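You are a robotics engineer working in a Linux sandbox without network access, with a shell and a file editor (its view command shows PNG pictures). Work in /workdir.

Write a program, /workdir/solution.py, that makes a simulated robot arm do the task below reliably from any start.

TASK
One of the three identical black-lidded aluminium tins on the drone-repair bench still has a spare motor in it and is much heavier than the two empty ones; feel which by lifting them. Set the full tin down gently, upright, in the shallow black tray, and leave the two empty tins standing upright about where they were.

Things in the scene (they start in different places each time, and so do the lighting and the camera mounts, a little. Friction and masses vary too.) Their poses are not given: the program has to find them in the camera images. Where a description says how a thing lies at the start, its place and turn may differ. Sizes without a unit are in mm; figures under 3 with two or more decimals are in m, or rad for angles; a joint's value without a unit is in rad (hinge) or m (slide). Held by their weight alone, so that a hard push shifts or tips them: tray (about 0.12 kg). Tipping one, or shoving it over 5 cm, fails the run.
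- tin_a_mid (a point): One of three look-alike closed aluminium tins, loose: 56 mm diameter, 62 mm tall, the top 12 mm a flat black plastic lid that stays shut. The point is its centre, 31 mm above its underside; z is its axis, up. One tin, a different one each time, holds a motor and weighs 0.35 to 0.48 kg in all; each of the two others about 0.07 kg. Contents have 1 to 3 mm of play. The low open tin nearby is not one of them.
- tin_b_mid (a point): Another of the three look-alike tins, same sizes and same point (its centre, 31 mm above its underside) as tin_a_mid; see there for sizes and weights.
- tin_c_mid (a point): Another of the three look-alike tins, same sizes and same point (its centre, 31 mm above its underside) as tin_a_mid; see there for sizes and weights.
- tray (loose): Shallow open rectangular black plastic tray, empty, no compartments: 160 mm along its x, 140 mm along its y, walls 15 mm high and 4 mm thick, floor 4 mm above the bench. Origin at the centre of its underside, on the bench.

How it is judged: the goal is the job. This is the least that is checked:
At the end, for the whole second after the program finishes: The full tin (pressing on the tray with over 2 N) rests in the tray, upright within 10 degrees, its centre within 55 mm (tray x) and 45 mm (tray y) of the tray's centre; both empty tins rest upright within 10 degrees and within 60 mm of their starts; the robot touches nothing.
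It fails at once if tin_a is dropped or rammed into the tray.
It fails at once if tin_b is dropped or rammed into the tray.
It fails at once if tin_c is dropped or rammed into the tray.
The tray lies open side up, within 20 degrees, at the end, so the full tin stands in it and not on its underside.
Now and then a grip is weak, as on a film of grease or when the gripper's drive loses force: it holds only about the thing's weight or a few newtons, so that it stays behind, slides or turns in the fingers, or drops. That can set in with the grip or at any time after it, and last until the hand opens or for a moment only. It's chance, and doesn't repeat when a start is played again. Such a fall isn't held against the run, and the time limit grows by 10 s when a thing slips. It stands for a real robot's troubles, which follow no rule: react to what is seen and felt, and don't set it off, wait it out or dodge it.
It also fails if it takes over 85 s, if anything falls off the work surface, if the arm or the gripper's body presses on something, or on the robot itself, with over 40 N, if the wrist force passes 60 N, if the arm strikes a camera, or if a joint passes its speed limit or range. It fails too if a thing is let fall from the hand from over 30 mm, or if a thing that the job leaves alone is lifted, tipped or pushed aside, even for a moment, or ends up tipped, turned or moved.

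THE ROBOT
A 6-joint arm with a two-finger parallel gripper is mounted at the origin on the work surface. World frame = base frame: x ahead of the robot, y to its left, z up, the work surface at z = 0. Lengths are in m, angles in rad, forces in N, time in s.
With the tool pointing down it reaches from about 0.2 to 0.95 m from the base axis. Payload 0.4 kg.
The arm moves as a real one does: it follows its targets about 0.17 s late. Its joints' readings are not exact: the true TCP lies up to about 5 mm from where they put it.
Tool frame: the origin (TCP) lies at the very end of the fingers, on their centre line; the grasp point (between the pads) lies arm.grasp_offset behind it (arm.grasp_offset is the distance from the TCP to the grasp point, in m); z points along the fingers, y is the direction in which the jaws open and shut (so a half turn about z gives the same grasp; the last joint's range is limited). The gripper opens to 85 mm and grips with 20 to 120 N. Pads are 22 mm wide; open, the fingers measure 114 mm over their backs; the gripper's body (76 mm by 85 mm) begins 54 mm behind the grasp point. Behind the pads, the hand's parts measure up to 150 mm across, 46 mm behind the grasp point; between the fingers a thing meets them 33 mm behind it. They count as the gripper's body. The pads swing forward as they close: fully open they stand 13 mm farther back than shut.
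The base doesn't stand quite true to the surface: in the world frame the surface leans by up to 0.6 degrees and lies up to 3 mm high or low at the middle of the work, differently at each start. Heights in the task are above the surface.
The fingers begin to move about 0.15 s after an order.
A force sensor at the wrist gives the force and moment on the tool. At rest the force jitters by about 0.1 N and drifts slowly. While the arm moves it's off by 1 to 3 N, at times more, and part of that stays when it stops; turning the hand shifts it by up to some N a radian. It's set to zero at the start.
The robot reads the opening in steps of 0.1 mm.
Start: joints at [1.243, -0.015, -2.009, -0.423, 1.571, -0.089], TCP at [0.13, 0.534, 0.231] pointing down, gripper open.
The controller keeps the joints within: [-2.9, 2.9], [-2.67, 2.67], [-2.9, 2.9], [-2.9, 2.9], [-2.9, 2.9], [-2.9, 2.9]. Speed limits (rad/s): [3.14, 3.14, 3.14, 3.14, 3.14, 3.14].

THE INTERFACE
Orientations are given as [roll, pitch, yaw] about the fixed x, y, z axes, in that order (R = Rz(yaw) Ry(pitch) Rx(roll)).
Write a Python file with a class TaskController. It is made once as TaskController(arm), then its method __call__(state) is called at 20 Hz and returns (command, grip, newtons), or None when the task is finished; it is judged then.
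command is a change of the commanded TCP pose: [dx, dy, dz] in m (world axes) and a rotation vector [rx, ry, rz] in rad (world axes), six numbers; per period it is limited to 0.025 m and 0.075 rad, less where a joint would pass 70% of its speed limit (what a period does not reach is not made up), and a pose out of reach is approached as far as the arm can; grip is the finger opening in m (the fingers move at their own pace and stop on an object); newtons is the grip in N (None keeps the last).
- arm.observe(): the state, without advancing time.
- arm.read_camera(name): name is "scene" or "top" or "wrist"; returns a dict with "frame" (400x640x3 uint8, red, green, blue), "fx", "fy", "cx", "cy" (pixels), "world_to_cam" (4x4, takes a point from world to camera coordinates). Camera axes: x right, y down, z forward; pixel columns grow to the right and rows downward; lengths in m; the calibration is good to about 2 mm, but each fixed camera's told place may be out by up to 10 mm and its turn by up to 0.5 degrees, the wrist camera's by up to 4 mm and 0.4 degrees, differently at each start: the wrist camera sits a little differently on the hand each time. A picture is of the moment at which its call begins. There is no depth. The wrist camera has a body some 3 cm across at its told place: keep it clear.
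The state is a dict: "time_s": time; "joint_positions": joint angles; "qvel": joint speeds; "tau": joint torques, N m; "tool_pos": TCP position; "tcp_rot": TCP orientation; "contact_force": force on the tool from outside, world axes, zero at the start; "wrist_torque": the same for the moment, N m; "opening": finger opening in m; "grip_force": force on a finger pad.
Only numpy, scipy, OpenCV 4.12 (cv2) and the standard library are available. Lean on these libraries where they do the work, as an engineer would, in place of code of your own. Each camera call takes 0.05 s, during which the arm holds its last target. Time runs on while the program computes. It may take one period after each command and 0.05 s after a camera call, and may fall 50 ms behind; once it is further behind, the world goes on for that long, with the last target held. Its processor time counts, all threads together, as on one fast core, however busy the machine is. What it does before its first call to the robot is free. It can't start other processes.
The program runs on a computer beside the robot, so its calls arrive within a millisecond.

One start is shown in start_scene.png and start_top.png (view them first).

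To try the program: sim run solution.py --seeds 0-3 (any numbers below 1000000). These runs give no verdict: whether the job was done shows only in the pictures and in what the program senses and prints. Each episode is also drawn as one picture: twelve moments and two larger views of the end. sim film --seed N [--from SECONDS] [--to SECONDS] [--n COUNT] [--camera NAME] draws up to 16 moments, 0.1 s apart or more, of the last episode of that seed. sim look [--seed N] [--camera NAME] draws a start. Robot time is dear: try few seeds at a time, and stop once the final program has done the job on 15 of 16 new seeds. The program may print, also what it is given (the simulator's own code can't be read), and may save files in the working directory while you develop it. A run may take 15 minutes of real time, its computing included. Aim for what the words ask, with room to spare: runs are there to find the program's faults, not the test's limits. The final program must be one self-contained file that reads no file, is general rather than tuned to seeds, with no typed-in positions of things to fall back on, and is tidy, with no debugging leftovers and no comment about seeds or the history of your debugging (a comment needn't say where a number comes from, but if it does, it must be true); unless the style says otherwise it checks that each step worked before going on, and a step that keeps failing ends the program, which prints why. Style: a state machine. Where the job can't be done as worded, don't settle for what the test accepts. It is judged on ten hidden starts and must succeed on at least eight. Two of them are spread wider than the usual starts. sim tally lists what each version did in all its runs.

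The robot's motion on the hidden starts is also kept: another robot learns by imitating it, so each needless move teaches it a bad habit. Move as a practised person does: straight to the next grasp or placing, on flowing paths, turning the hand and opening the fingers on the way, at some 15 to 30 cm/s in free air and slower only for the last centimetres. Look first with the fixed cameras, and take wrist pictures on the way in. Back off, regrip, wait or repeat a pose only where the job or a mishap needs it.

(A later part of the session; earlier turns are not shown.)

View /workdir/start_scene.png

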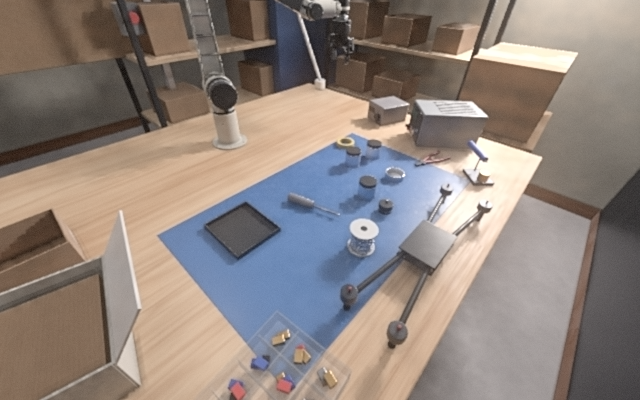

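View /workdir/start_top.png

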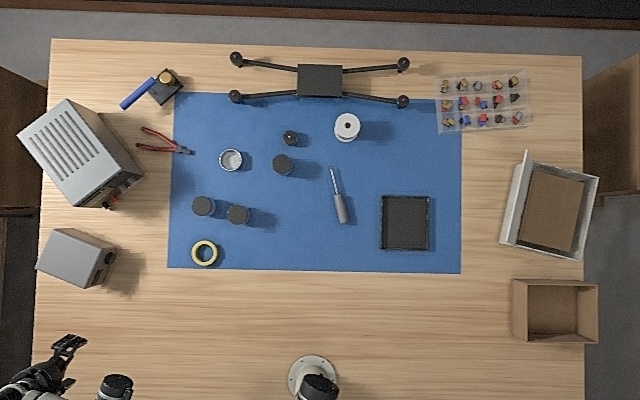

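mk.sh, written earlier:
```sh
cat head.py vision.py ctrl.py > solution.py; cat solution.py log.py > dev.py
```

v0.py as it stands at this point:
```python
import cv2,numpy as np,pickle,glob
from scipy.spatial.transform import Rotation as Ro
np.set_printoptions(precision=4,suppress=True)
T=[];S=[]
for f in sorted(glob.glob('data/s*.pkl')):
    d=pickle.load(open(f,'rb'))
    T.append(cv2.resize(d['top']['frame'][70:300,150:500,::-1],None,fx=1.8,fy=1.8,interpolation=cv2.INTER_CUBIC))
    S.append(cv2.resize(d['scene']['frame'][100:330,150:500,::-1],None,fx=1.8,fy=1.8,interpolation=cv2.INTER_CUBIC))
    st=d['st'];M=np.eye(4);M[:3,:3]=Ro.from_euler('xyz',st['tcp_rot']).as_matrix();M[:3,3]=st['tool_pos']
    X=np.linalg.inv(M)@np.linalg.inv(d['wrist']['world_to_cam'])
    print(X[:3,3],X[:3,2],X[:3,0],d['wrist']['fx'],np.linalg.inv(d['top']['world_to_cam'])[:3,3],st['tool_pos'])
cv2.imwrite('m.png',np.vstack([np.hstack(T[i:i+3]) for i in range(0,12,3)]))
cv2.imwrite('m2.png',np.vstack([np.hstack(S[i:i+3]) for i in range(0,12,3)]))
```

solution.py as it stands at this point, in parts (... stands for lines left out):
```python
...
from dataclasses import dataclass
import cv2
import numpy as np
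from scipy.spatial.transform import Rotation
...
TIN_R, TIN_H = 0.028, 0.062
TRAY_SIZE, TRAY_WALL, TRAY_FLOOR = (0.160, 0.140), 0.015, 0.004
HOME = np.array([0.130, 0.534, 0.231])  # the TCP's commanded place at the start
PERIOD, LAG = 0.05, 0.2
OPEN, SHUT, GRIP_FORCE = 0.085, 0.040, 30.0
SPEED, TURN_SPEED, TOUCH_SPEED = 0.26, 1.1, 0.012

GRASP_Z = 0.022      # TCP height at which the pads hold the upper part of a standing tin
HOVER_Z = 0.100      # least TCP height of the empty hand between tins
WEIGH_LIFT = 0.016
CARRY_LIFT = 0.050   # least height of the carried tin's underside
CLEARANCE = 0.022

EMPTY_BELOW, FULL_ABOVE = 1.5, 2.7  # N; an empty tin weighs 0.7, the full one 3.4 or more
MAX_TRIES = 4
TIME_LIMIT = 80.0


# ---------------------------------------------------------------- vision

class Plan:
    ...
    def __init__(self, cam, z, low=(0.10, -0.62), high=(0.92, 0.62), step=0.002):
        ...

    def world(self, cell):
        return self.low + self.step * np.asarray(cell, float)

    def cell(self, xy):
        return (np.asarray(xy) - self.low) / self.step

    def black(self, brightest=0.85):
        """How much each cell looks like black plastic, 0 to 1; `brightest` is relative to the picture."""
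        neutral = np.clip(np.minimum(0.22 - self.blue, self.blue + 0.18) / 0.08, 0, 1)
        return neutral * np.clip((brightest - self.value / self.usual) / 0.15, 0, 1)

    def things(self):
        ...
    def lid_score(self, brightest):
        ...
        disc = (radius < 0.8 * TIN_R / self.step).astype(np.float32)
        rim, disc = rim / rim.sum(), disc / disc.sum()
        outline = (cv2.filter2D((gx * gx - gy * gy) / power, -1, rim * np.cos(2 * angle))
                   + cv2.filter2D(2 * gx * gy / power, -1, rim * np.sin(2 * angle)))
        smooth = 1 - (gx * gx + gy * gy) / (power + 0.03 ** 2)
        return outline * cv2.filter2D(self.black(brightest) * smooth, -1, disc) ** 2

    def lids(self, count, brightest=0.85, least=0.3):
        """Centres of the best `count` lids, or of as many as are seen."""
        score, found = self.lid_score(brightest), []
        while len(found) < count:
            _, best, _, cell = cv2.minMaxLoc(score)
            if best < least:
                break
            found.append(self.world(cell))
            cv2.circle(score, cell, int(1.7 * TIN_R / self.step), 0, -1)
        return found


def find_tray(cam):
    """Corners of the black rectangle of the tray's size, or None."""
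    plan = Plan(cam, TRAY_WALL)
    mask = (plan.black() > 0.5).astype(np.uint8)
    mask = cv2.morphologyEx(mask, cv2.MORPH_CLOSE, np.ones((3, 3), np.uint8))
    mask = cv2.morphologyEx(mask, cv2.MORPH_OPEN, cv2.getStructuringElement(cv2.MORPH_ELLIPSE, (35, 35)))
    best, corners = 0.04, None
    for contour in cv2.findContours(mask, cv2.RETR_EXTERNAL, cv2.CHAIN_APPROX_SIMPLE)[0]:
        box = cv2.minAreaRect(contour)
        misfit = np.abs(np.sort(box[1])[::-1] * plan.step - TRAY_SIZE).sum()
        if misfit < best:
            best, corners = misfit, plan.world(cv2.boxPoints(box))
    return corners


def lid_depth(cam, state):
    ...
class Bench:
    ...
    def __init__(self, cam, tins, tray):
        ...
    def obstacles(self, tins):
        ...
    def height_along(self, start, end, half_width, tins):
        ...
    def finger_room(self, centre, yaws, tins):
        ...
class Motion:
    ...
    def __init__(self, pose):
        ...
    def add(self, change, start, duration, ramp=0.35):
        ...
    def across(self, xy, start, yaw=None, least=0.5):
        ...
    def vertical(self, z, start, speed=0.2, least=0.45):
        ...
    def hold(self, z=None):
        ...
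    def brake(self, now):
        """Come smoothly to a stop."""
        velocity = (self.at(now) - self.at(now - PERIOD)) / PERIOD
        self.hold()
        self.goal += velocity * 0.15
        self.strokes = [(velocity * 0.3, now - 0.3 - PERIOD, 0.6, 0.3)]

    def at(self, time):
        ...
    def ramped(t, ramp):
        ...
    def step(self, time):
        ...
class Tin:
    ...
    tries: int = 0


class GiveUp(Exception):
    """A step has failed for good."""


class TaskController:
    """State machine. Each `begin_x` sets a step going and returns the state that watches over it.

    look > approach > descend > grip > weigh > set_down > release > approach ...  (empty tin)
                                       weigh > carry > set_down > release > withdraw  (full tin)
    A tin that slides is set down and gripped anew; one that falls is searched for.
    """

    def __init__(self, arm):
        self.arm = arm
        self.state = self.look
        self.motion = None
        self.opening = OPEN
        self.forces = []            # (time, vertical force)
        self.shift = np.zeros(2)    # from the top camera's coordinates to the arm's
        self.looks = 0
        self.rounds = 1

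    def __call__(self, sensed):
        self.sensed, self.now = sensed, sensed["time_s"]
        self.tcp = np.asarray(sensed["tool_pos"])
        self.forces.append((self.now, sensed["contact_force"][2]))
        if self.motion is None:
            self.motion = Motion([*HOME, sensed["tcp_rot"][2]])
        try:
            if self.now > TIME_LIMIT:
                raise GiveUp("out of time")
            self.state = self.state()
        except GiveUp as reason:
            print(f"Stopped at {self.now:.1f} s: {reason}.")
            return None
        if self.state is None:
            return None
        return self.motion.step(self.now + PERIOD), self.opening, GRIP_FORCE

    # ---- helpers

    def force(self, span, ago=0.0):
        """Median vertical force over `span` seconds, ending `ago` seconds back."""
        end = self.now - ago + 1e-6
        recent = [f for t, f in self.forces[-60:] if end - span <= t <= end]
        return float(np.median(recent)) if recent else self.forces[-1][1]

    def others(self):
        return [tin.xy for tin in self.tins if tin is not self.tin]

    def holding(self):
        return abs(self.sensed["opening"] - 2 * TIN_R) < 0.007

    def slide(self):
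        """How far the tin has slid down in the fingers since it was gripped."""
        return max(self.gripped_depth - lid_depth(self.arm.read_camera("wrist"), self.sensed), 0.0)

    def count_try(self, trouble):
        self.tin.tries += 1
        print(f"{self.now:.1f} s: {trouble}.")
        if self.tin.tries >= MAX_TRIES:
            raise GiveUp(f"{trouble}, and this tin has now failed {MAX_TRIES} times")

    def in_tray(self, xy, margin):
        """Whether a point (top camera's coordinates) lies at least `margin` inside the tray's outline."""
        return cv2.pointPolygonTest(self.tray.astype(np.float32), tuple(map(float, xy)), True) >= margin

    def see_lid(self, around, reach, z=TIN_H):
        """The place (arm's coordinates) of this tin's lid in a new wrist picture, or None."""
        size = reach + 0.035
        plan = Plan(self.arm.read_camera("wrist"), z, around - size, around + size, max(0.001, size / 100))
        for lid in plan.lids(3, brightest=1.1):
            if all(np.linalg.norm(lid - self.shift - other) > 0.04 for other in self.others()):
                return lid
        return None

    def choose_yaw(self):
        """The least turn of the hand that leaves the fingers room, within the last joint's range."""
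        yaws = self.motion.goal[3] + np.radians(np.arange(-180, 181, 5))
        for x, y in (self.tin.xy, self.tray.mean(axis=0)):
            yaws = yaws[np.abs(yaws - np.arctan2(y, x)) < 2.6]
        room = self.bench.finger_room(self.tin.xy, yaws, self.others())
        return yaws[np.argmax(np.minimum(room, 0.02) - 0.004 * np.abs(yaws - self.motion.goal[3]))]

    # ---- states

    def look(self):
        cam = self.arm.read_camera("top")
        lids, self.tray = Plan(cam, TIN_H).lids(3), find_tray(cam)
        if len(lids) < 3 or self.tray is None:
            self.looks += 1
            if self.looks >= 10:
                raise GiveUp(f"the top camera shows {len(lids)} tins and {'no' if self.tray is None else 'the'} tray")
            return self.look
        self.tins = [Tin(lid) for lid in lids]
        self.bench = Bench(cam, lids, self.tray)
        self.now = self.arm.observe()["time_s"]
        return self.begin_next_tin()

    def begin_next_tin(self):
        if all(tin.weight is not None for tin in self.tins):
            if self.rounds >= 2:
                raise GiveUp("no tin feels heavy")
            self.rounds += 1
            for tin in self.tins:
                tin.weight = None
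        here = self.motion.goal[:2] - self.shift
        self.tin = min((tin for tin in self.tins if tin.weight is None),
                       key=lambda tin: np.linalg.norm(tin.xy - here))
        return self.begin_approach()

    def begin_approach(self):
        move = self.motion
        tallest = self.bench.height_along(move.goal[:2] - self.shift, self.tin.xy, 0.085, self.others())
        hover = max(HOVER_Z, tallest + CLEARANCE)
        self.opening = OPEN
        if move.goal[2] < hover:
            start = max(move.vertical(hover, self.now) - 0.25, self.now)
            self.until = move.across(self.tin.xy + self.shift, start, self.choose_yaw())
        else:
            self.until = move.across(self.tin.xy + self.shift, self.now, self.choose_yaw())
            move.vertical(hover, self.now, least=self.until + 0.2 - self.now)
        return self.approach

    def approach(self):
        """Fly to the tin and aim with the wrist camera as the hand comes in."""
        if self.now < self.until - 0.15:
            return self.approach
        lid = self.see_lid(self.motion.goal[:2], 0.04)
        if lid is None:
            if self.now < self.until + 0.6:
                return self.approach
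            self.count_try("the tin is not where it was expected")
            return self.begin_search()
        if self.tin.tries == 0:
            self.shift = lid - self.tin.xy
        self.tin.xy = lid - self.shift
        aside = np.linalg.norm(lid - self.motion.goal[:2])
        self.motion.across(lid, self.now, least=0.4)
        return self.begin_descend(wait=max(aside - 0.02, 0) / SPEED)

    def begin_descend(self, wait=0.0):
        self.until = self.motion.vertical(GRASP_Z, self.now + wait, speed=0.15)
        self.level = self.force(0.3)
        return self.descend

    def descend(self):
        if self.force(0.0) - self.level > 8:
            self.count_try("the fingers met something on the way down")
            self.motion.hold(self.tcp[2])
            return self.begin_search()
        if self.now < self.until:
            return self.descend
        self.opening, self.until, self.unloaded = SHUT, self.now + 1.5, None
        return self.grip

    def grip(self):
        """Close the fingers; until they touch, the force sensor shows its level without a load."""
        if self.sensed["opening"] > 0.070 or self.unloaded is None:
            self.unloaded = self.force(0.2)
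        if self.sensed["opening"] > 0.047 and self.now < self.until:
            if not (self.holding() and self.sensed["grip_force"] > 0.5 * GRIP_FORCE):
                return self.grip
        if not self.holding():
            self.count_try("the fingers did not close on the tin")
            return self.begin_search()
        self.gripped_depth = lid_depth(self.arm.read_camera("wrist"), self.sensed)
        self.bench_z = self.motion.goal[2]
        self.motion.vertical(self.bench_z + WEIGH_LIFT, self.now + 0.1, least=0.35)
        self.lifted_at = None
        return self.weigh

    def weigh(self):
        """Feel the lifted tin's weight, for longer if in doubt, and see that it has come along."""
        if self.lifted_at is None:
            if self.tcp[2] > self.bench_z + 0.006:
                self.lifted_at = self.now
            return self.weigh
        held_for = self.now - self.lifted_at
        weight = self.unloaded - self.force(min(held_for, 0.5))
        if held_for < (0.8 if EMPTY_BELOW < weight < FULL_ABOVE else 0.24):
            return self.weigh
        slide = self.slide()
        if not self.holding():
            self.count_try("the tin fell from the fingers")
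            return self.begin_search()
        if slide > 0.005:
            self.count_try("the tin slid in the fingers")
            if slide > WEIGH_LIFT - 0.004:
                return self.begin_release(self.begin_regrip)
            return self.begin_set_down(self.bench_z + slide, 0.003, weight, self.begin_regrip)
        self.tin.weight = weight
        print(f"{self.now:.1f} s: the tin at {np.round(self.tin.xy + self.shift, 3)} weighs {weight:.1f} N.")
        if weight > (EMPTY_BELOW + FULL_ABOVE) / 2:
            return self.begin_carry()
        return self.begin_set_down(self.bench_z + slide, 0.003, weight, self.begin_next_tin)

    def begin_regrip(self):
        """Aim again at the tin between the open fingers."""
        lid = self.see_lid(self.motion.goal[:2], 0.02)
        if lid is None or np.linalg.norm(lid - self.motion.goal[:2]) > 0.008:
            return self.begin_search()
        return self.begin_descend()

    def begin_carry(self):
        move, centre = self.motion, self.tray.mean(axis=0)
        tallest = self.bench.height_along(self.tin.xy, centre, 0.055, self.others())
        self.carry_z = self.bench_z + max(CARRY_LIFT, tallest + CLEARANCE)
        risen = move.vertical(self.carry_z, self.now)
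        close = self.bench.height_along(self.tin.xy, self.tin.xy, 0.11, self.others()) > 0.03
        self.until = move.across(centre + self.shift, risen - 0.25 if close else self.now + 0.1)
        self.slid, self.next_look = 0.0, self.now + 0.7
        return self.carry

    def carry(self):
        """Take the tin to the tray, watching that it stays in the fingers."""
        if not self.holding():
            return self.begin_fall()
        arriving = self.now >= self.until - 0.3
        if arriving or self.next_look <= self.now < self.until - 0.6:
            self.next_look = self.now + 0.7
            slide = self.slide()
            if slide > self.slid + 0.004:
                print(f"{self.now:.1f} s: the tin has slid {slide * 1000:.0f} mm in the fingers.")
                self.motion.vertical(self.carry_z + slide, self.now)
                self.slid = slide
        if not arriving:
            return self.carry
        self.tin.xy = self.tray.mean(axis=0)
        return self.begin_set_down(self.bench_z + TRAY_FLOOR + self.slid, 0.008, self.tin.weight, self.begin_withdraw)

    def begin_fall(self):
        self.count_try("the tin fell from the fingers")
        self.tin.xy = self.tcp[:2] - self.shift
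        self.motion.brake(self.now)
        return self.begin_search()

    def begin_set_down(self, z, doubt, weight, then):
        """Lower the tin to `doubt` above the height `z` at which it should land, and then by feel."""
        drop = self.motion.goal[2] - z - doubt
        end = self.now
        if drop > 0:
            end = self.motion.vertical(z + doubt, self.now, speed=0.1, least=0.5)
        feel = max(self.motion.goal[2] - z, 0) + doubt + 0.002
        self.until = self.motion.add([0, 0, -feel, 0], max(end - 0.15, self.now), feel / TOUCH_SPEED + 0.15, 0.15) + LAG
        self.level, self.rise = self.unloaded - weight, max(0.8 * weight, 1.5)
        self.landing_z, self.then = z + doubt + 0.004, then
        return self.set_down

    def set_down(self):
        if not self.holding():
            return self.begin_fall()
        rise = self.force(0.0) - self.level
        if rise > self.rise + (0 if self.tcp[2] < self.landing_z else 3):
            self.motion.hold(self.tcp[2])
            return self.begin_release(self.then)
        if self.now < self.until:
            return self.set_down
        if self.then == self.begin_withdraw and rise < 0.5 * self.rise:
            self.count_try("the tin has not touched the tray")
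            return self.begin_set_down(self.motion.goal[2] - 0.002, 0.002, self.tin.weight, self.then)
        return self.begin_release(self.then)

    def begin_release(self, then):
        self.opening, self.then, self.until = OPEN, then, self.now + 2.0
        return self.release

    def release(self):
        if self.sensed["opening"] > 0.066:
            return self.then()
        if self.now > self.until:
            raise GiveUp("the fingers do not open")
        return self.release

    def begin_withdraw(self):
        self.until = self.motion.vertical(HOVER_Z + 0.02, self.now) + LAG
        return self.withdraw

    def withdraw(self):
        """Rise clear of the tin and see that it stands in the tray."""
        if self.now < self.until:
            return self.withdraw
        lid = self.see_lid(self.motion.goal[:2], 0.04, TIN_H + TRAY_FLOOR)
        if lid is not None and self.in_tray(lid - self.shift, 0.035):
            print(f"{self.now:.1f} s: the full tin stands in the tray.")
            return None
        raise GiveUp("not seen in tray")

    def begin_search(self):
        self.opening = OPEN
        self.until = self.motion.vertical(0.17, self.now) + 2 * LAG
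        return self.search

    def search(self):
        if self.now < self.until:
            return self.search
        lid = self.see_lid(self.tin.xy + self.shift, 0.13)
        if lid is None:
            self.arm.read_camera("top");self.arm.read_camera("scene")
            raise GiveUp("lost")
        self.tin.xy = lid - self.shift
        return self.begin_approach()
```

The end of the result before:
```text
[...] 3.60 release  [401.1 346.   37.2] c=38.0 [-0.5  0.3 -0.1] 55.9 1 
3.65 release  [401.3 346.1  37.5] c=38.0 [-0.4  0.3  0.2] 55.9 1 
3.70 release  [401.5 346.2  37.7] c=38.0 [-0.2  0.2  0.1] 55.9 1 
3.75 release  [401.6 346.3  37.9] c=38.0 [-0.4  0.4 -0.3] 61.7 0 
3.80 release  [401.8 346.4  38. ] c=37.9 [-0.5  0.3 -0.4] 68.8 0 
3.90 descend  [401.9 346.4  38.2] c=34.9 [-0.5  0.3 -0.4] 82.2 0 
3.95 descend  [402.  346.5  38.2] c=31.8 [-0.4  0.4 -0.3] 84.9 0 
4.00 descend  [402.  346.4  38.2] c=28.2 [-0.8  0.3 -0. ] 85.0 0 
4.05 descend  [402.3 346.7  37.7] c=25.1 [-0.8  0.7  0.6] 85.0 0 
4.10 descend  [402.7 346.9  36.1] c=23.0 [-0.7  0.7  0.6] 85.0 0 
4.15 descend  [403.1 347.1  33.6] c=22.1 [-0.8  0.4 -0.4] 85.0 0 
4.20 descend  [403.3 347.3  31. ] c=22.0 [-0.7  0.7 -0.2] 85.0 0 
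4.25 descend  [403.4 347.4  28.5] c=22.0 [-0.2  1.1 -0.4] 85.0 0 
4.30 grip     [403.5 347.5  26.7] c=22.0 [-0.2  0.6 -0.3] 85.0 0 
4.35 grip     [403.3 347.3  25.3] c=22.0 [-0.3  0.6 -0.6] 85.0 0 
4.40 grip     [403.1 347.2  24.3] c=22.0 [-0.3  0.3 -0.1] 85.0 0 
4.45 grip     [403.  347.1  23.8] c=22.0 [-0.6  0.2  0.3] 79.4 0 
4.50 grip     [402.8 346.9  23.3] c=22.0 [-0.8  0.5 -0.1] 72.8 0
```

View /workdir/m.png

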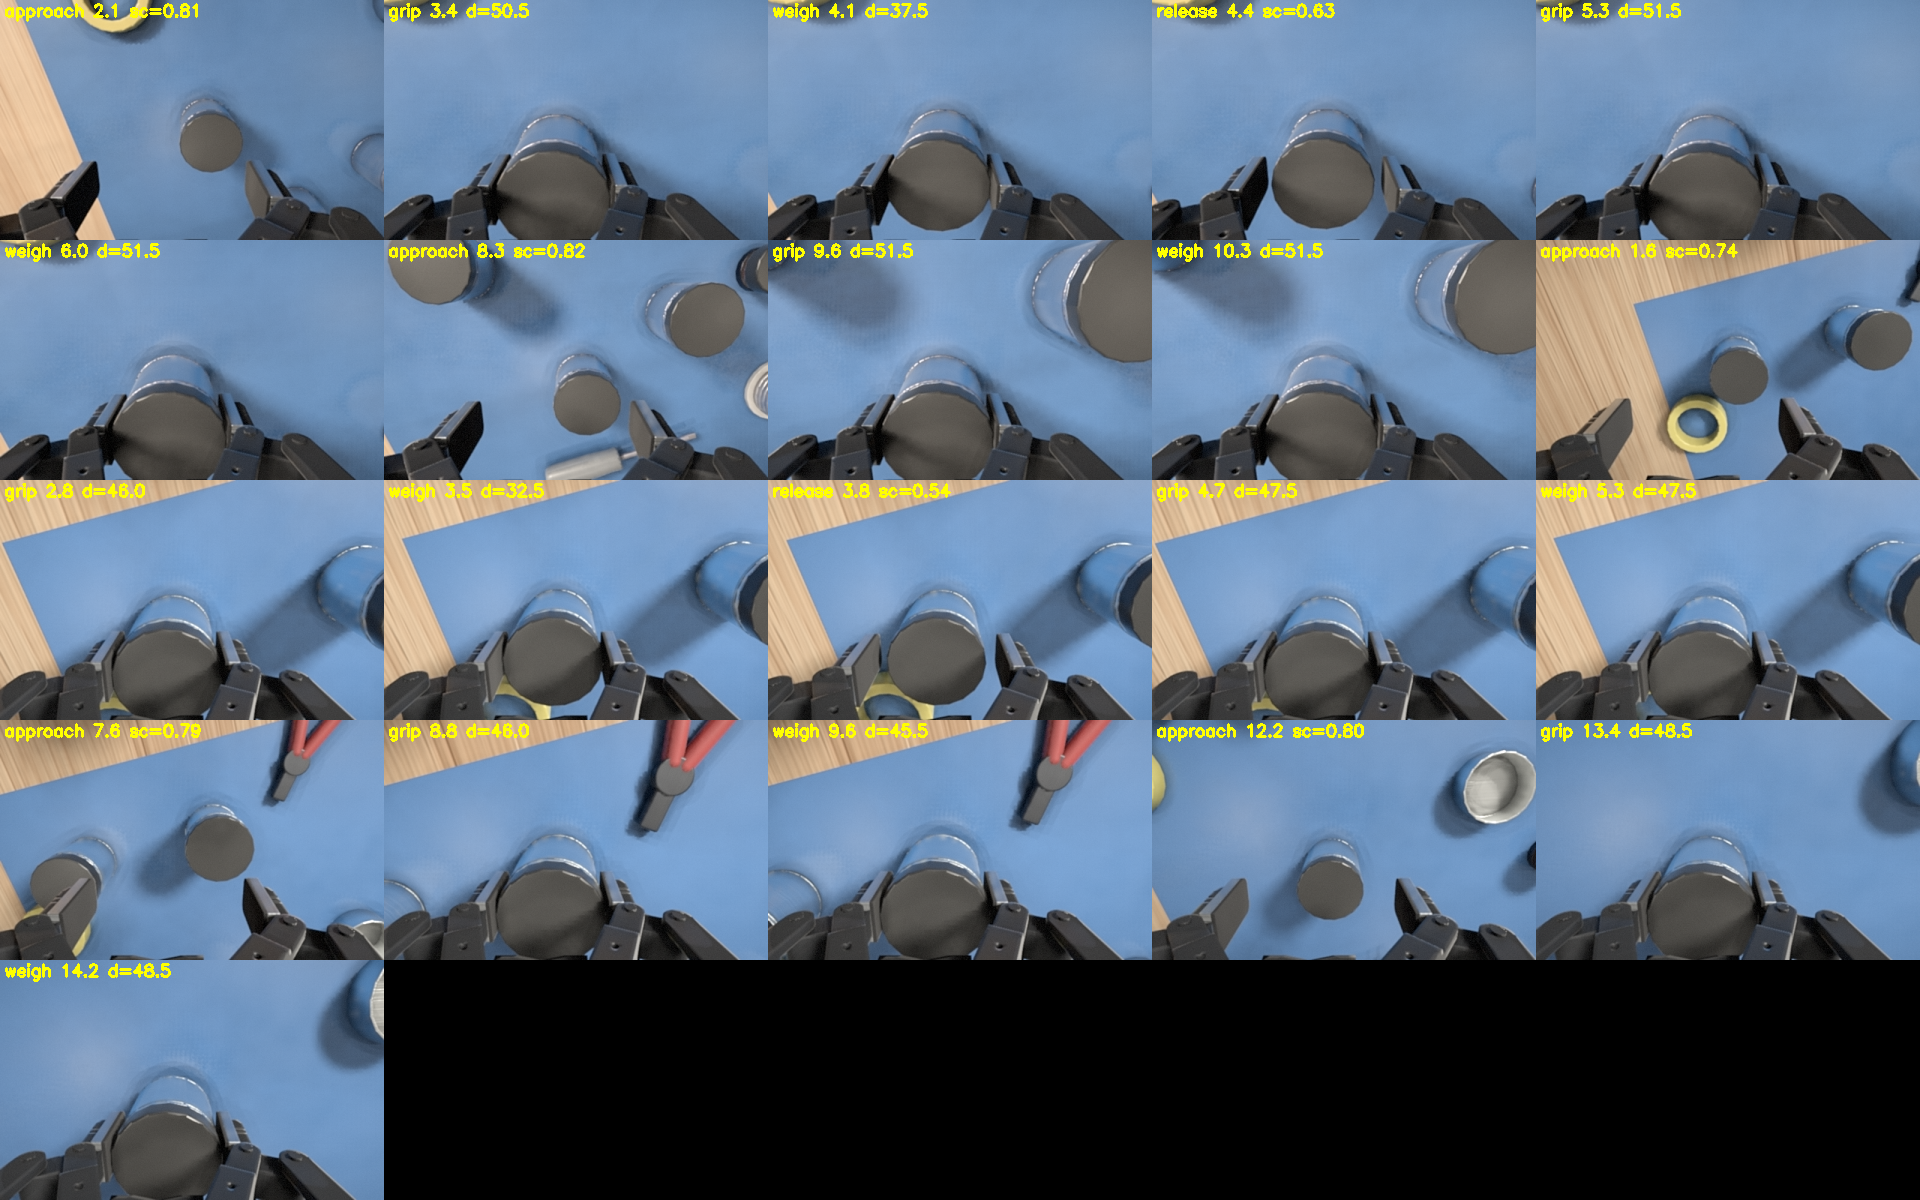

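```bash
cd /workdir; python3 - <<'E'
s=open('ctrl.py').read()
s=s.replace("now - 0.3 - PERIOD, 0.6, 0.3","now - 0.3, 0.6, 0.3")
s=s[:s.index("class TaskController:")]+'''class TaskController:
    """State machine. Each `begin_x` sets a step going and returns the state that watches over it.

    look > approach > descend > grip > weigh > set_down > release > leave > approach ...  (empty tin)
                                       weigh > carry > set_down > release > withdraw      (full tin)
    A tin that slides is set down and gripped anew; one that falls is searched for.
    """

    def __init__(self, arm):
        self.arm = arm
        self.state = self.look
        self.now = 0.0              # counts periods, so that taking a picture causes no jump in a stroke
        self.motion = None
        self.opening = OPEN
        self.forces = []            # vertical force in each period
        self.shift = np.zeros(2)    # from the top camera's coordinates to the arm's
        self.looks = 0
        self.rounds = 1

    def __call__(self, sensed):
        self.now += PERIOD
        self.sensed, self.tcp = sensed, np.asarray(sensed["tool_pos"])
        self.forces.append(sensed["contact_force"][2])
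        if self.motion is None:
            self.motion = Motion([*HOME, sensed["tcp_rot"][2]])
        try:
            if sensed["time_s"] > TIME_LIMIT:
                raise GiveUp("out of time")
            self.state = self.state()
        except GiveUp as reason:
            self.say(f"giving up: {reason}")
            return None
        if self.state is None:
            return None
        return self.motion.step(self.now + PERIOD), self.opening, GRIP_FORCE

    # ---- sensing and bookkeeping

    def say(self, text):
        print(f"{self.sensed['time_s']:.1f} s: {text}")

    def count_try(self, trouble):
        self.say(trouble)
        self.tin.tries += 1
        if self.tin.tries >= MAX_TRIES:
            raise GiveUp(f"{MAX_TRIES} mishaps with the same tin")

    def force(self, span=0.0):
        """Median vertical force over the last `span` seconds."""
        return float(np.median(self.forces[-1 - round(span / PERIOD):]))

    def holding(self):
        return abs(self.sensed["opening"] - 2 * TIN_R) < 0.007

    def firm(self):
        return self.sensed["grip_force"] > 0.6 * GRIP_FORCE

    def slide(self):
        """How far the tin has slid down in the fingers since it was gripped, from a new wrist picture."""
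        return max(self.gripped_depth - lid_depth(self.arm.read_camera("wrist"), self.sensed), 0.0)

    def others(self):
        return [tin.xy for tin in self.tins if tin is not self.tin]

    def depth_in_tray(self, xy):
        """How far a point (top camera's coordinates) lies inside the tray's outline; negative outside."""
        return cv2.pointPolygonTest(self.tray.astype(np.float32), tuple(map(float, xy)), True)

    def stands_in_tray(self, lid):
        return lid is not None and self.depth_in_tray(lid - self.shift) > TIN_R + 0.010

    def see_lid(self, around, reach):
        """The place (arm's coordinates) of this tin's lid in a new wrist picture, or None."""
        z = TIN_H + TRAY_FLOOR * (self.depth_in_tray(around - self.shift) > 0)
        size = reach + 0.035
        plan = Plan(self.arm.read_camera("wrist"), z, around - size, around + size, max(0.001, size / 110))
        for lid in plan.lids(3, brightest=1.1):
            if all(np.linalg.norm(lid - self.shift - other) > 0.04 for other in self.others()):
                return lid
        return None

    # ---- planning

    def choose_yaw(self):
        """The least turn of the hand that leaves the fingers room, within the last joint's range."""
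        yaws = self.motion.goal[3] + np.radians(np.arange(-180, 181, 5))
        for x, y in (self.tin.xy, self.tray.mean(axis=0)):
            yaws = yaws[np.abs(yaws - np.arctan2(y, x)) < 2.6]
        room = self.bench.finger_room(self.tin.xy, yaws, self.others())
        return yaws[np.argmax(np.minimum(room, 0.02) - 0.004 * np.abs(yaws - self.motion.goal[3]))]

    def free_spot(self):
        """The next clear patch of bench on the way to the tray (top camera's coordinates), or None."""
        here = self.motion.pose[:2] - self.shift
        way = self.tray.mean(axis=0) - here
        length = np.linalg.norm(way)
        for ahead in np.arange(0.04, length, 0.01):
            spot = here + way * ahead / length
            if self.depth_in_tray(spot) > -0.05:
                return None
            if self.bench.height_along(spot, spot, 0.07, self.others()) == 0:
                return spot
        return None

    # ---- states: finding and taking a tin

    def look(self):
        cam = self.arm.read_camera("top")
        brightest = 0.85 + 0.05 * self.looks    # each further look allows for more glare
        lids, self.tray = Plan(cam, TIN_H).lids(3, brightest), find_tray(cam, brightest)
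        if len(lids) < 3 or self.tray is None:
            self.looks += 1
            if self.looks >= 8:
                raise GiveUp(f"the top camera shows {len(lids)} tins and {'no' if self.tray is None else 'the'} tray")
            return self.look
        self.tins = [Tin(lid) for lid in lids]
        self.bench = Bench(cam, lids, self.tray)
        return self.begin_next_tin()

    def begin_next_tin(self):
        if all(tin.weight is not None for tin in self.tins):
            if self.rounds >= 2:
                raise GiveUp("no tin feels heavy")
            self.rounds += 1
            for tin in self.tins:
                tin.weight = None
        here = self.motion.goal[:2] - self.shift
        self.tin = min((tin for tin in self.tins if tin.weight is None),
                       key=lambda tin: np.linalg.norm(tin.xy - here))
        return self.begin_approach()

    def begin_approach(self):
        move, start = self.motion, self.now
        tallest = self.bench.height_along(move.goal[:2] - self.shift, self.tin.xy, 0.085, self.others())
        hover = max(HOVER_Z, tallest + CLEARANCE)
        if hover > move.goal[2] + 0.001:
            start = move.vertical(hover, self.now) - 0.35
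        self.until = move.across(self.tin.xy + self.shift, start, self.choose_yaw())
        if hover < move.goal[2]:
            move.vertical(hover, self.now, least=self.until + 0.2 - self.now)
        return self.approach

    def approach(self):
        """Fly to the tin and aim with the wrist camera as the hand comes in."""
        if self.now < self.until - 0.15:
            return self.approach
        lid = self.see_lid(self.motion.goal[:2], 0.04)
        if lid is None:
            if self.now < self.until + 0.4:
                return self.approach
            self.count_try("the tin is not where it was expected")
            return self.begin_search()
        if self.tin.tries == 0:
            self.shift = lid - self.tin.xy
        self.tin.xy = lid - self.shift
        aside = np.linalg.norm(lid - self.motion.goal[:2])
        self.motion.across(lid, self.now, least=0.4)
        return self.begin_descend(wait=max(aside - 0.02, 0) / 0.1)

    def begin_descend(self, wait=0.0):
        self.until = self.motion.vertical(GRASP_Z, self.now + wait, speed=0.15)
        self.level = self.force(0.3)
        return self.descend

    def descend(self):
        if self.force() - self.level > 8:
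            self.motion.hold(self.tcp[2] + 0.01)
            self.count_try("the fingers met something on the way down")
            return self.begin_search()
        if self.now < self.until:
            return self.descend
        self.opening, self.until = SHUT, self.now + 1.5
        self.unloaded = self.force(0.2)
        return self.grip

    def grip(self):
        """Close the fingers; until they touch, the force sensor shows its level without a load."""
        if self.sensed["opening"] > 0.070:
            self.unloaded = self.force(0.2)
        closing = self.sensed["opening"] > SHUT + 0.005 and self.now < self.until
        if closing and not (self.holding() and self.firm()):
            return self.grip
        if not self.holding():
            self.count_try("the fingers did not close on the tin")
            return self.begin_search()
        self.gripped_depth = lid_depth(self.arm.read_camera("wrist"), self.sensed)
        self.until = self.motion.vertical(GRASP_Z + WEIGH_LIFT, self.now + PERIOD, least=0.35) + 2.0
        self.lifted_at = None
        return self.weigh

    def weigh(self):
        """Feel the lifted tin's weight, for longer if in doubt, and see that it has come along."""
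        if self.lifted_at is None:
            if self.tcp[2] > GRASP_Z + 0.006:
                self.lifted_at = self.now
            elif self.now > self.until:
                raise GiveUp("the hand does not rise")
            return self.weigh
        held_for = self.now - self.lifted_at
        weight = self.unloaded - self.force(min(held_for, 0.5))
        if held_for < (0.8 if EMPTY_BELOW < weight < FULL_ABOVE else 0.24):
            return self.weigh
        if not self.holding():
            return self.begin_fall()
        full, slide = weight > (EMPTY_BELOW + FULL_ABOVE) / 2, self.slide()
        if slide > 0.005 or (full and not self.firm()):
            self.count_try(f"the grip is weak, the tin has slid {slide * 1000:.0f} mm")
            if slide > WEIGH_LIFT - 0.004:
                return self.begin_release(self.begin_regrip)
            return self.begin_set_down(GRASP_Z, slide, 0.003, self.begin_regrip)
        self.tin.weight = weight
        self.say(f"the tin at {np.round(self.tin.xy + self.shift, 2)} weighs {weight:.1f} N")
        if full:
            return self.begin_carry()
        return self.begin_set_down(GRASP_Z, slide, 0.003, self.begin_leave)

    # ---- states: carrying and putting down

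    def begin_carry(self):
        move, centre = self.motion, self.tray.mean(axis=0)
        tallest = self.bench.height_along(self.tin.xy, centre, 0.055, self.others())
        self.carry_z = GRASP_Z + max(CARRY_LIFT, tallest + CLEARANCE)
        risen = move.vertical(self.carry_z, self.now)
        hemmed_in = self.bench.height_along(self.tin.xy, self.tin.xy, 0.13, self.others()) > 0.03
        self.until = move.across(centre + self.shift, risen - 0.25 if hemmed_in else self.now + 0.1)
        self.next_look, self.slid, self.spot = self.now + 1.0, 0.0, None
        return self.carry

    def carry(self):
        """Take the tin to the tray; if the grip gives way, only to the next clear spot."""
        if not self.holding():
            return self.begin_fall()
        arriving = self.now >= self.until - 0.3
        if not self.firm():
            self.next_look = min(self.next_look, self.now + 0.15)
        if not arriving and (self.now < self.next_look or (self.firm() and self.now > self.until - 0.6)):
            return self.carry
        slide, self.next_look = self.slide(), self.now + 1.0
        if not arriving:
            if self.spot is None and (slide > 0.012 or not self.firm()):
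                self.spot = self.free_spot()
                if self.spot is not None:
                    self.count_try(f"the grip is weak, the tin has slid {slide * 1000:.0f} mm")
                    self.motion.brake(self.now)
                    self.until = self.motion.across(self.spot + self.shift, self.now)
                    self.motion.vertical(self.carry_z, self.now)
                    self.slid = 0.0
            if slide > self.slid + 0.004:
                self.motion.vertical(self.carry_z + slide, self.now)
                self.slid = slide
            return self.carry
        if self.spot is not None:
            self.tin.xy = self.spot
            return self.begin_set_down(GRASP_Z, slide, 0.008, self.begin_regrip)
        self.tin.xy = self.tray.mean(axis=0)
        return self.begin_set_down(GRASP_Z + TRAY_FLOOR, slide, 0.008, self.begin_withdraw)

    def begin_set_down(self, floor_z, slide, doubt, then):
        """Lower the tin to `doubt` above where it should land, and the rest of the way by feel.

        `floor_z` is the TCP height at which a tin that has not slid would land.
        """
        move, landing_z, start = self.motion, floor_z + slide, self.now
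        if move.goal[2] > landing_z + doubt:
            start = move.vertical(landing_z + doubt, self.now, speed=0.1, least=0.5) - 0.15
        feel = max(move.goal[2] - landing_z + doubt + 0.002, 0.002)
        self.until = move.add([0, 0, -feel, 0], start, feel / TOUCH_SPEED + 0.15, 0.15) + LAG
        self.floor_z, self.doubt, self.near_z, self.then = floor_z, doubt, landing_z + doubt + 0.005, then
        self.level, self.was_firm = self.force(0.3), self.firm()
        self.touch = max(self.tin.weight or 0.0, 2.0)
        return self.set_down

    def set_down(self):
        if not self.holding():
            return self.begin_fall()
        relief = self.force() - self.level
        if self.tcp[2] < self.near_z:
            if relief > self.touch:
                self.motion.hold(self.tcp[2])
                return self.begin_release(self.then)
        elif relief > self.touch + 1 or (self.was_firm and not self.firm()):
            self.motion.hold(self.tcp[2])
            self.until = self.now + 0.3
            return self.steady
        if self.now < self.until:
            return self.set_down
        if self.then == self.begin_withdraw and self.unloaded - self.force(0.2) > 0.6 * self.tin.weight:
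            self.count_try("the tin has not touched the tray yet")
            return self.begin_set_down(self.motion.goal[2] - 0.002, 0.0, 0.002, self.then)
        return self.begin_release(self.then)

    def steady(self):
        """Something was felt too early on the way down: see where the tin is before going on."""
        if not self.holding():
            return self.begin_fall()
        if self.now < self.until:
            return self.steady
        slide = self.slide()
        self.count_try(f"the way down was disturbed, the tin has slid {slide * 1000:.0f} mm")
        borne = self.force(0.1) - self.level > 0.7 * self.touch
        if borne and self.tcp[2] - slide < self.floor_z + 0.02:
            return self.begin_release(self.then)
        if borne:
            raise GiveUp("something is in the way under the tin")
        self.motion.across(self.tin.xy + self.shift, self.now)
        return self.begin_set_down(self.floor_z, slide, self.doubt, self.then)

    def begin_release(self, then):
        self.opening, self.then, self.until = OPEN, then, self.now + 2.0
        return self.release

    def release(self):
        if self.sensed["opening"] > 0.066:
            return self.then()
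        if self.now > self.until:
            raise GiveUp("the fingers do not open")
        return self.release

    def begin_leave(self):
        self.until = self.motion.vertical(HOVER_Z, self.now) - 0.25
        return self.leave

    def leave(self):
        """See, while rising, that the empty tin stands, and go on to the next."""
        if self.now < self.until:
            return self.leave
        if self.see_lid(self.motion.goal[:2], 0.02) is None:
            self.count_try("the empty tin is not seen standing")
            return self.begin_search()
        return self.begin_next_tin()

    def begin_withdraw(self):
        self.until = self.motion.vertical(HOVER_Z + 0.02, self.now) + LAG
        return self.withdraw

    def withdraw(self):
        """Rise clear of the full tin and see that it stands in the tray."""
        if self.now < self.until:
            return self.withdraw
        if self.stands_in_tray(self.see_lid(self.motion.goal[:2], 0.04)):
            return self.finish()
        self.count_try("the full tin is not seen standing in the tray")
        return self.begin_search()

    def finish(self):
        self.say("the full tin stands in the tray")
        return None

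    # ---- states: mishaps

    def begin_regrip(self):
        """Go down again around the tin, if it stands between the open fingers."""
        lid = self.see_lid(self.motion.goal[:2], 0.02)
        if lid is None or np.linalg.norm(lid - self.motion.goal[:2]) > 0.007:
            return self.begin_search()
        return self.begin_descend()

    def begin_fall(self):
        self.tin.xy = self.tcp[:2] - self.shift
        if self.state == self.carry:
            self.motion.brake(self.now)
        else:
            self.motion.hold(self.tcp[2] + 0.01)
        self.count_try("the tin fell from the fingers")
        return self.begin_search()

    def begin_search(self):
        self.opening = OPEN
        risen = self.motion.vertical(SEARCH_Z, self.now)
        self.until = max(risen, self.motion.across(self.tin.xy + self.shift, risen - 0.35)) + LAG
        return self.search

    def search(self):
        """Look for the tin from above the place where it was last known to be."""
        if self.now < self.until:
            return self.search
        lid = self.see_lid(self.tin.xy + self.shift, 0.13)
        if lid is None:
            if self.now < self.until + 0.5:
                return self.search
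            raise GiveUp("the tin is not seen standing upright near where it was lost")
        weight, moved = self.tin.weight, np.linalg.norm(lid - self.shift - self.tin.xy)
        self.tin.xy = lid - self.shift
        if weight is not None and weight <= (EMPTY_BELOW + FULL_ABOVE) / 2:
            if moved > 0.05:
                raise GiveUp("an empty tin has left its place")
            return self.begin_next_tin()
        if weight is not None and self.stands_in_tray(lid):
            return self.finish()
        return self.begin_approach()
'''
s=s.replace("(EMPTY_BELOW + FULL_ABOVE) / 2","FULL_WEIGHT")
open('ctrl.py','w').write(s)
s=open('head.py').read()
s=s.replace("WEIGH_LIFT =","SEARCH_Z = 0.160     # TCP height from which to look for a lost tin\nWEIGH_LIFT =")
s=s.replace("EMPTY_BELOW, FULL_ABOVE = 1.5, 2.7  # N; an empty tin weighs 0.7, the full one 3.4 or more","FULL_WEIGHT = 2.1    # N; an empty tin weighs 0.7, the full one 3.4 or more\nWEIGHT_DOUBT = 0.6   # N; a reading this near to FULL_WEIGHT is taken for longer").replace("MAX_TRIES = 4","MAX_TRIES = 5")
open('head.py','w').write(s)
s=open('ctrl.py').read().replace("EMPTY_BELOW < weight < FULL_ABOVE","abs(weight - FULL_WEIGHT) < WEIGHT_DOUBT");open('ctrl.py','w').write(s)
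s=open('vision.py').read()
s=s.replace("def find_tray(cam):","def find_tray(cam, brightest):").replace("plan.black() >","plan.black(brightest) >").replace("def black(self, brightest=0.85)","def black(self, brightest)").replace("brightest=0.85, least=0.3","brightest").replace("best < least","best < 0.3")
open('vision.py','w').write(s)
E
sh mk.sh
mkdir -p looks; for s in $(seq 100 159); do f=$(sim look --seed $s --camera top | awk '{print $2}'); mv $f looks/$s.png; done
cat > v4.py <<'E'
import pickle,glob
exec(open('solution.py').read())
c=pickle.load(open(sorted(glob.glob('data/s*.pkl'))[0],'rb'))['top']
out=[];R=[]
for f in sorted(glob.glob('looks/*.png')):
    c['frame']=np.ascontiguousarray(cv2.imread(f)[...,::-1])
    p=Plan(c,TIN_H);sc=p.lid_score(.85);S=[]
    for i in range(4):
        _,b,_,cell=cv2.minMaxLoc(sc);S.append(round(b,2));cv2.circle(sc,cell,24,0,-1)
    L=p.lids(3,.85);T=find_tray(c,.85)
    if T is None or len(L)<3: print(f,'FAIL',S,T);continue
    B=Bench(c,L,T);ya=np.radians(np.arange(0,180,5))
    room=[B.finger_room(l,ya,[m for m in L if m is not l]).max() for l in L]
    h=[B.height_along(l,T.mean(0),.055,[m for m in L if m is not l]) for l in L]
    R.append((f[6:9],S[2],S[3],round(min(room)*1e3),round(max(h)*1e3),np.round(np.sort(np.linalg.norm(T-np.roll(T,1,0),axis=1))[[0,3]]*1e3)))
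    out.append(cv2.resize(c['frame'][70:310,140:510,::-1],None,fx=.52,fy=.52,interpolation=cv2.INTER_AREA))
for r in R: print(*r,end=' | ')
while len(out)%10: out.append(out[0]*0)
cv2.imwrite('m.png',np.vstack([np.hstack(out[i:i+10]) for i in range(0,len(out),10)]))
E
python3 v4.py
```

View /workdir/m.png

```text
100 0.53 0.25 66 64 [140. 158.] | 101 0.46 0.18 60 29 [145. 163.] | 102 0.47 0.21 28 76 [139. 158.] | 103 0.55 0.21 47 78 [144. 163.] | 104 0.48 0.24 55 28 [142. 168.] | 105 0.49 0.17 45 78 [142. 159.] | 106 0.41 0.18 28 65 [138. 156.] | 107 0.52 0.22 48 62 [139. 159.] | 108 0.43 0.16 24 62 [140. 159.] | 109 0.49 0.19 41 64 [141. 155.] | 110 0.44 0.19 45 66 [141. 156.] | 111 0.5 0.19 56 62 [134. 158.] | 112 0.51 0.19 63 62 [146. 162.] | 113 0.51 0.19 24 62 [142. 152.] | 114 0.49 0.16 33 62 [152. 159.] | 115 0.52 0.19 37 67 [146. 161.] | 116 0.59 0.23 66 62 [152. 168.] | 117 0.51 0.21 36 76 [145. 159.] | 118 0.41 0.23 46 62 [143. 167.] | 119 0.49 0.22 38 62 [153. 163.] | 120 0.48 0.2 52 62 [139. 154.] | 121 0.54 0.21 44 76 [142. 158.] | 122 0.52 0.22 57 62 [139. 153.] | 123 0.5 0.23 45 62 [139. 156.] | 124 0.45 0.18 29 62 [142. 156.] | 125 0.5 0.19 45 76 [140. 156.] | 126 0.46 0.19 36 76 [139. 158.] | 127 0.48 0.19 51 62 [138. 154.] | 128 0.48 0.21 54 62 [142. 161.] | 129 0.53 0.18 59 62 [143. 161.] | 130 0.49 0.18 45 62 [137. 155.] | 131 0.44 0.16 45 62 [145. 156.] | 132 0.52 0.22 74 62 [143. 159.] | 133 0.56 0.25 57 76 [141. 157.] | 134 0.52 0.2 66 62 [155. 156.] | 135 0.58 0.18 52 76 [141. 154.] | 136 0.59 0.21 42 62 [142. 163.] | 137 0.51 0.22 54 26 [139. 153.] | 138 0.57 0.23 48 62 [139. 161.] | 139 0.53 0.23 51 62 [146. 163.] | 140 0.52 0.21 46 62 [139. 157.] | 141 0.53 0.17 48 62 [147. 161.] | 142 0.54 0.2 42 62 [145. 161.] | 143 0.46 0.18 46 28 [143. 162.] | 144 0.53 0.22 52 62 [140. 158.] | 145 0.48 0.17 51 62 [151. 160.] | 146 0.48 0.24 52 62 [143. 155.] | 147 0.43 0.19 69 62 [139. 158.] | 148 0.5 0.2 50 62 [142. 159.] | 149 0.54 0.24 49 62 [139.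 156.] | 150 0.51 0.2 50 62 [143. 160.] | 151 0.52 0.24 58 62 [135. 157.] | 152 0.51 0.24 59 74 [144. 158.] | 153 0.47 0.23 40 76 [136. 152.] | 154 0.44 0.22 47 62 [142. 157.] | 155 0.44 0.17 40 77 [141. 157.] | 156 0.46 0.2 51 62 [140. 154.] | 157 0.5 0.23 48 62 [143. 159.] | 158 0.54 0.2 58 62 [144. 161.] | 159 0.48 0.19 54 62 [143. 159.] |
```

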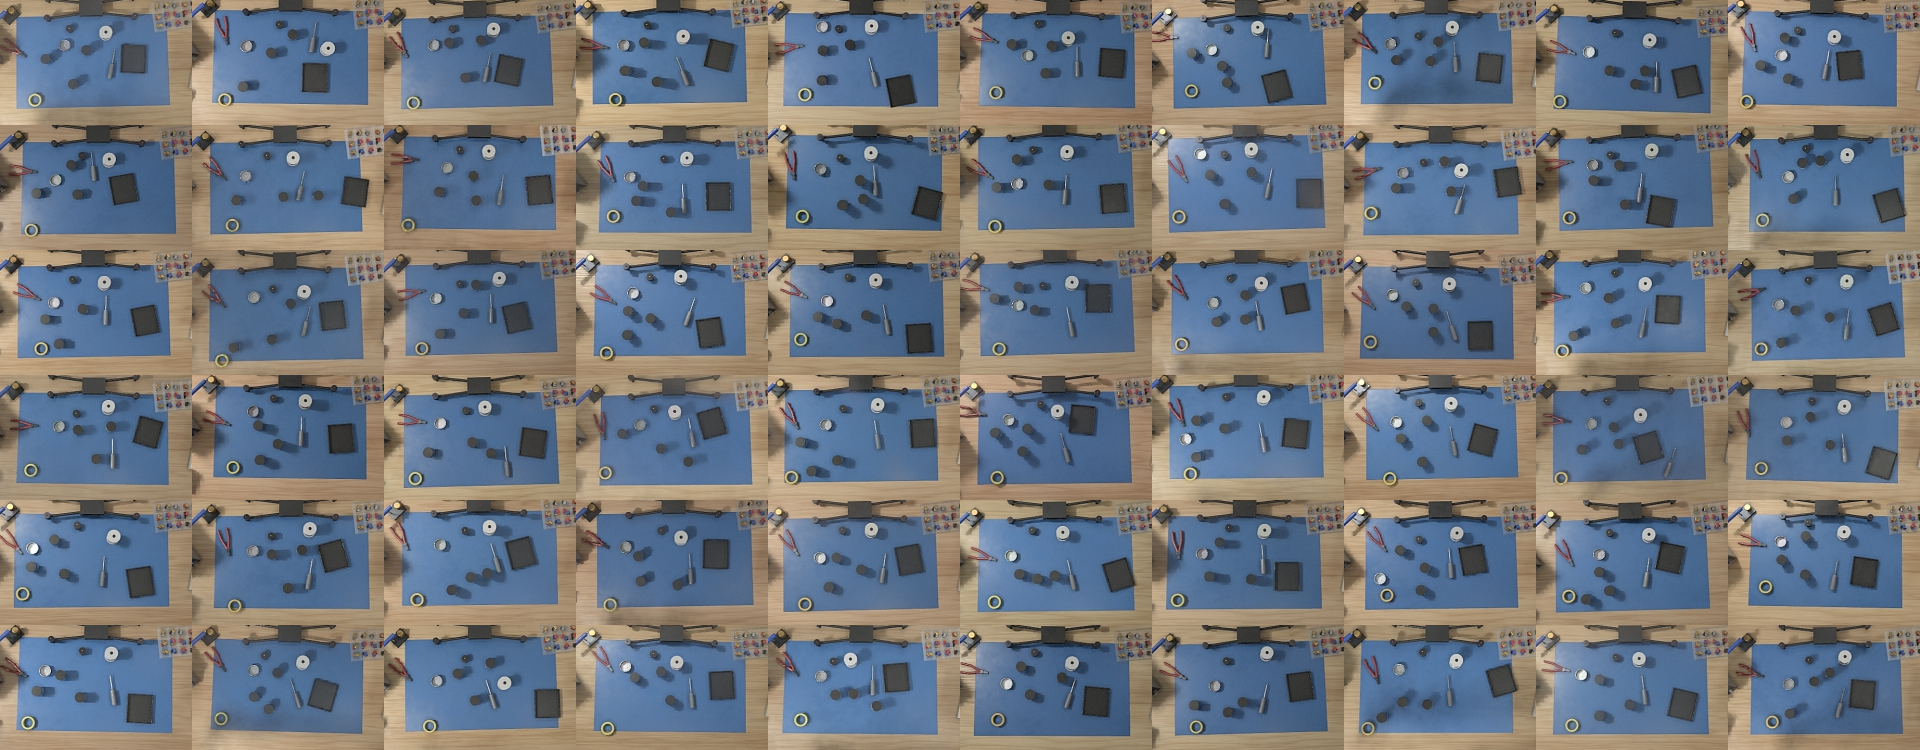

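```bash
cd /workdir; cat > inj.py <<'E'

_L = TaskController
class TaskController(_L):
    t0=None; done=False
    def __call__(s,st):
        name=s.state.__name__
        if s.t0 is None and name==WHERE and (WHERE=='carry' or s.then==s.begin_withdraw): s.t0=st['time_s']+DELAY
        on=s.t0 is not None and st['time_s']>=s.t0 and not s.done
        if on and (s.opening==OPEN or not s.holding()): s.done=True; on=False
        if on and KIND=='weak': st=dict(st,grip_force=6.0)
        r=super().__call__(st)
        if on and KIND=='drop' and r is not None and st['time_s']<s.t0+0.2: r=(r[0],0.059,r[2])
        return r
E
mk(){ (cat dev.py; echo "KIND,WHERE,DELAY='$2','$3',$4"; cat inj.py) > $1.py; }
mk ia drop carry 1.1; mk ib weak carry 0.6; mk ic drop set_down 0.45; mk id weak set_down 0.4
sim run ia.py --seeds 2,11,14; sim run ib.py --seeds 11;  sim run ic.py --seeds 2; sim run id.py --seeds 5
```

```text
seed 2: ran (16.75 s)
  peaks (forces smoothed over 0.04 s; joint_speed as a share of its limit): {'wrist_N': 5.52, 'joint_speed': 0.32}
  printed:
    4.4 s: the tin at [0.57 0.23] weighs 4.1 N
    6.1 s: the tin fell from the fingers
    10.7 s: the tin at [0.57 0.08] weighs 4.6 N
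    15.3 s: the full tin stands in the tray
    r16087_2765
seed 11: ran (15.4 s)
  peaks (forces smoothed over 0.04 s; joint_speed as a share of its limit): {'wrist_N': 5.6, 'joint_speed': 0.24}
  printed:
    3.5 s: the tin at [0.34 0.3 ] weighs 4.2 N
    5.0 s: the grip is weak, the tin has slid 0 mm
    5.2 s: the tin fell from the fingers
    8.7 s: the tin at [0.38 0.07] weighs 3.9 N
    14.0 s: the full tin stands in the tray
    r16083_2768
seed 14: ran (9.2 s)
  peaks (forces smoothed over 0.04 s; joint_speed as a share of its limit): {'wrist_N': 5.34, 'joint_speed': 0.28}
  printed:
    4.0 s: the tin at [0.52 0.3 ] weighs 3.9 N
    5.7 s: the grip is weak, the tin has slid 6 mm
    5.8 s: the tin fell from the fingers
    7.8 s: giving up: the tin is not seen standing upright near where it was lost
    r16066_2769
seed 2 drawn, picture: /workdir/pics/film_37_2.png
seed 11 drawn, picture: /workdir/pics/film_37_11.png
seed 14 drawn, picture: /workdir/pics/film_37_14.png
3 run
seed 11: ran (14.85 s)
  peaks (forces smoothed over 0.04 s; joint_speed as a share of its limit): {'wrist_N': 6.56, 'joint_speed': 0.25}
  printed:
    3.5 s: the tin at [0.34 0.3 ] weighs 4.2 N
    4.3 s: the grip is weak, the tin has slid 0 mm
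    8.3 s: the tin at [0.37 0.12] weighs 4.0 N
    13.4 s: the full tin stands in the tray
    r16127_8019
seed 11 drawn, picture: /workdir/pics/film_38_11.png
1 run
seed 2: ran (9.9 s)
  peaks (forces smoothed over 0.04 s; joint_speed as a share of its limit): {'wrist_N': 5.51, 'joint_speed': 0.37}
  printed:
    4.4 s: the tin at [0.57 0.23] weighs 4.1 N
    7.4 s: the tin fell from the fingers
    8.5 s: the full tin stands in the tray
    r16153_9483
seed 2 drawn, picture: /workdir/pics/film_39_2.png
1 run
seed 5: ran (11.8 s)
  peaks (forces smoothed over 0.04 s; joint_speed as a share of its limit): {'wrist_N': 6.59, 'joint_speed': 0.19}
  printed:
    4.5 s: the tin at [0.47 0.1 ] weighs 3.3 N
    7.5 s: the way down was disturbed, the tin has slid 0 mm
    10.4 s: the full tin stands in the tray
    r16178_10373
seed 5 drawn, picture: /workdir/pics/film_40_5.png
1 run
```

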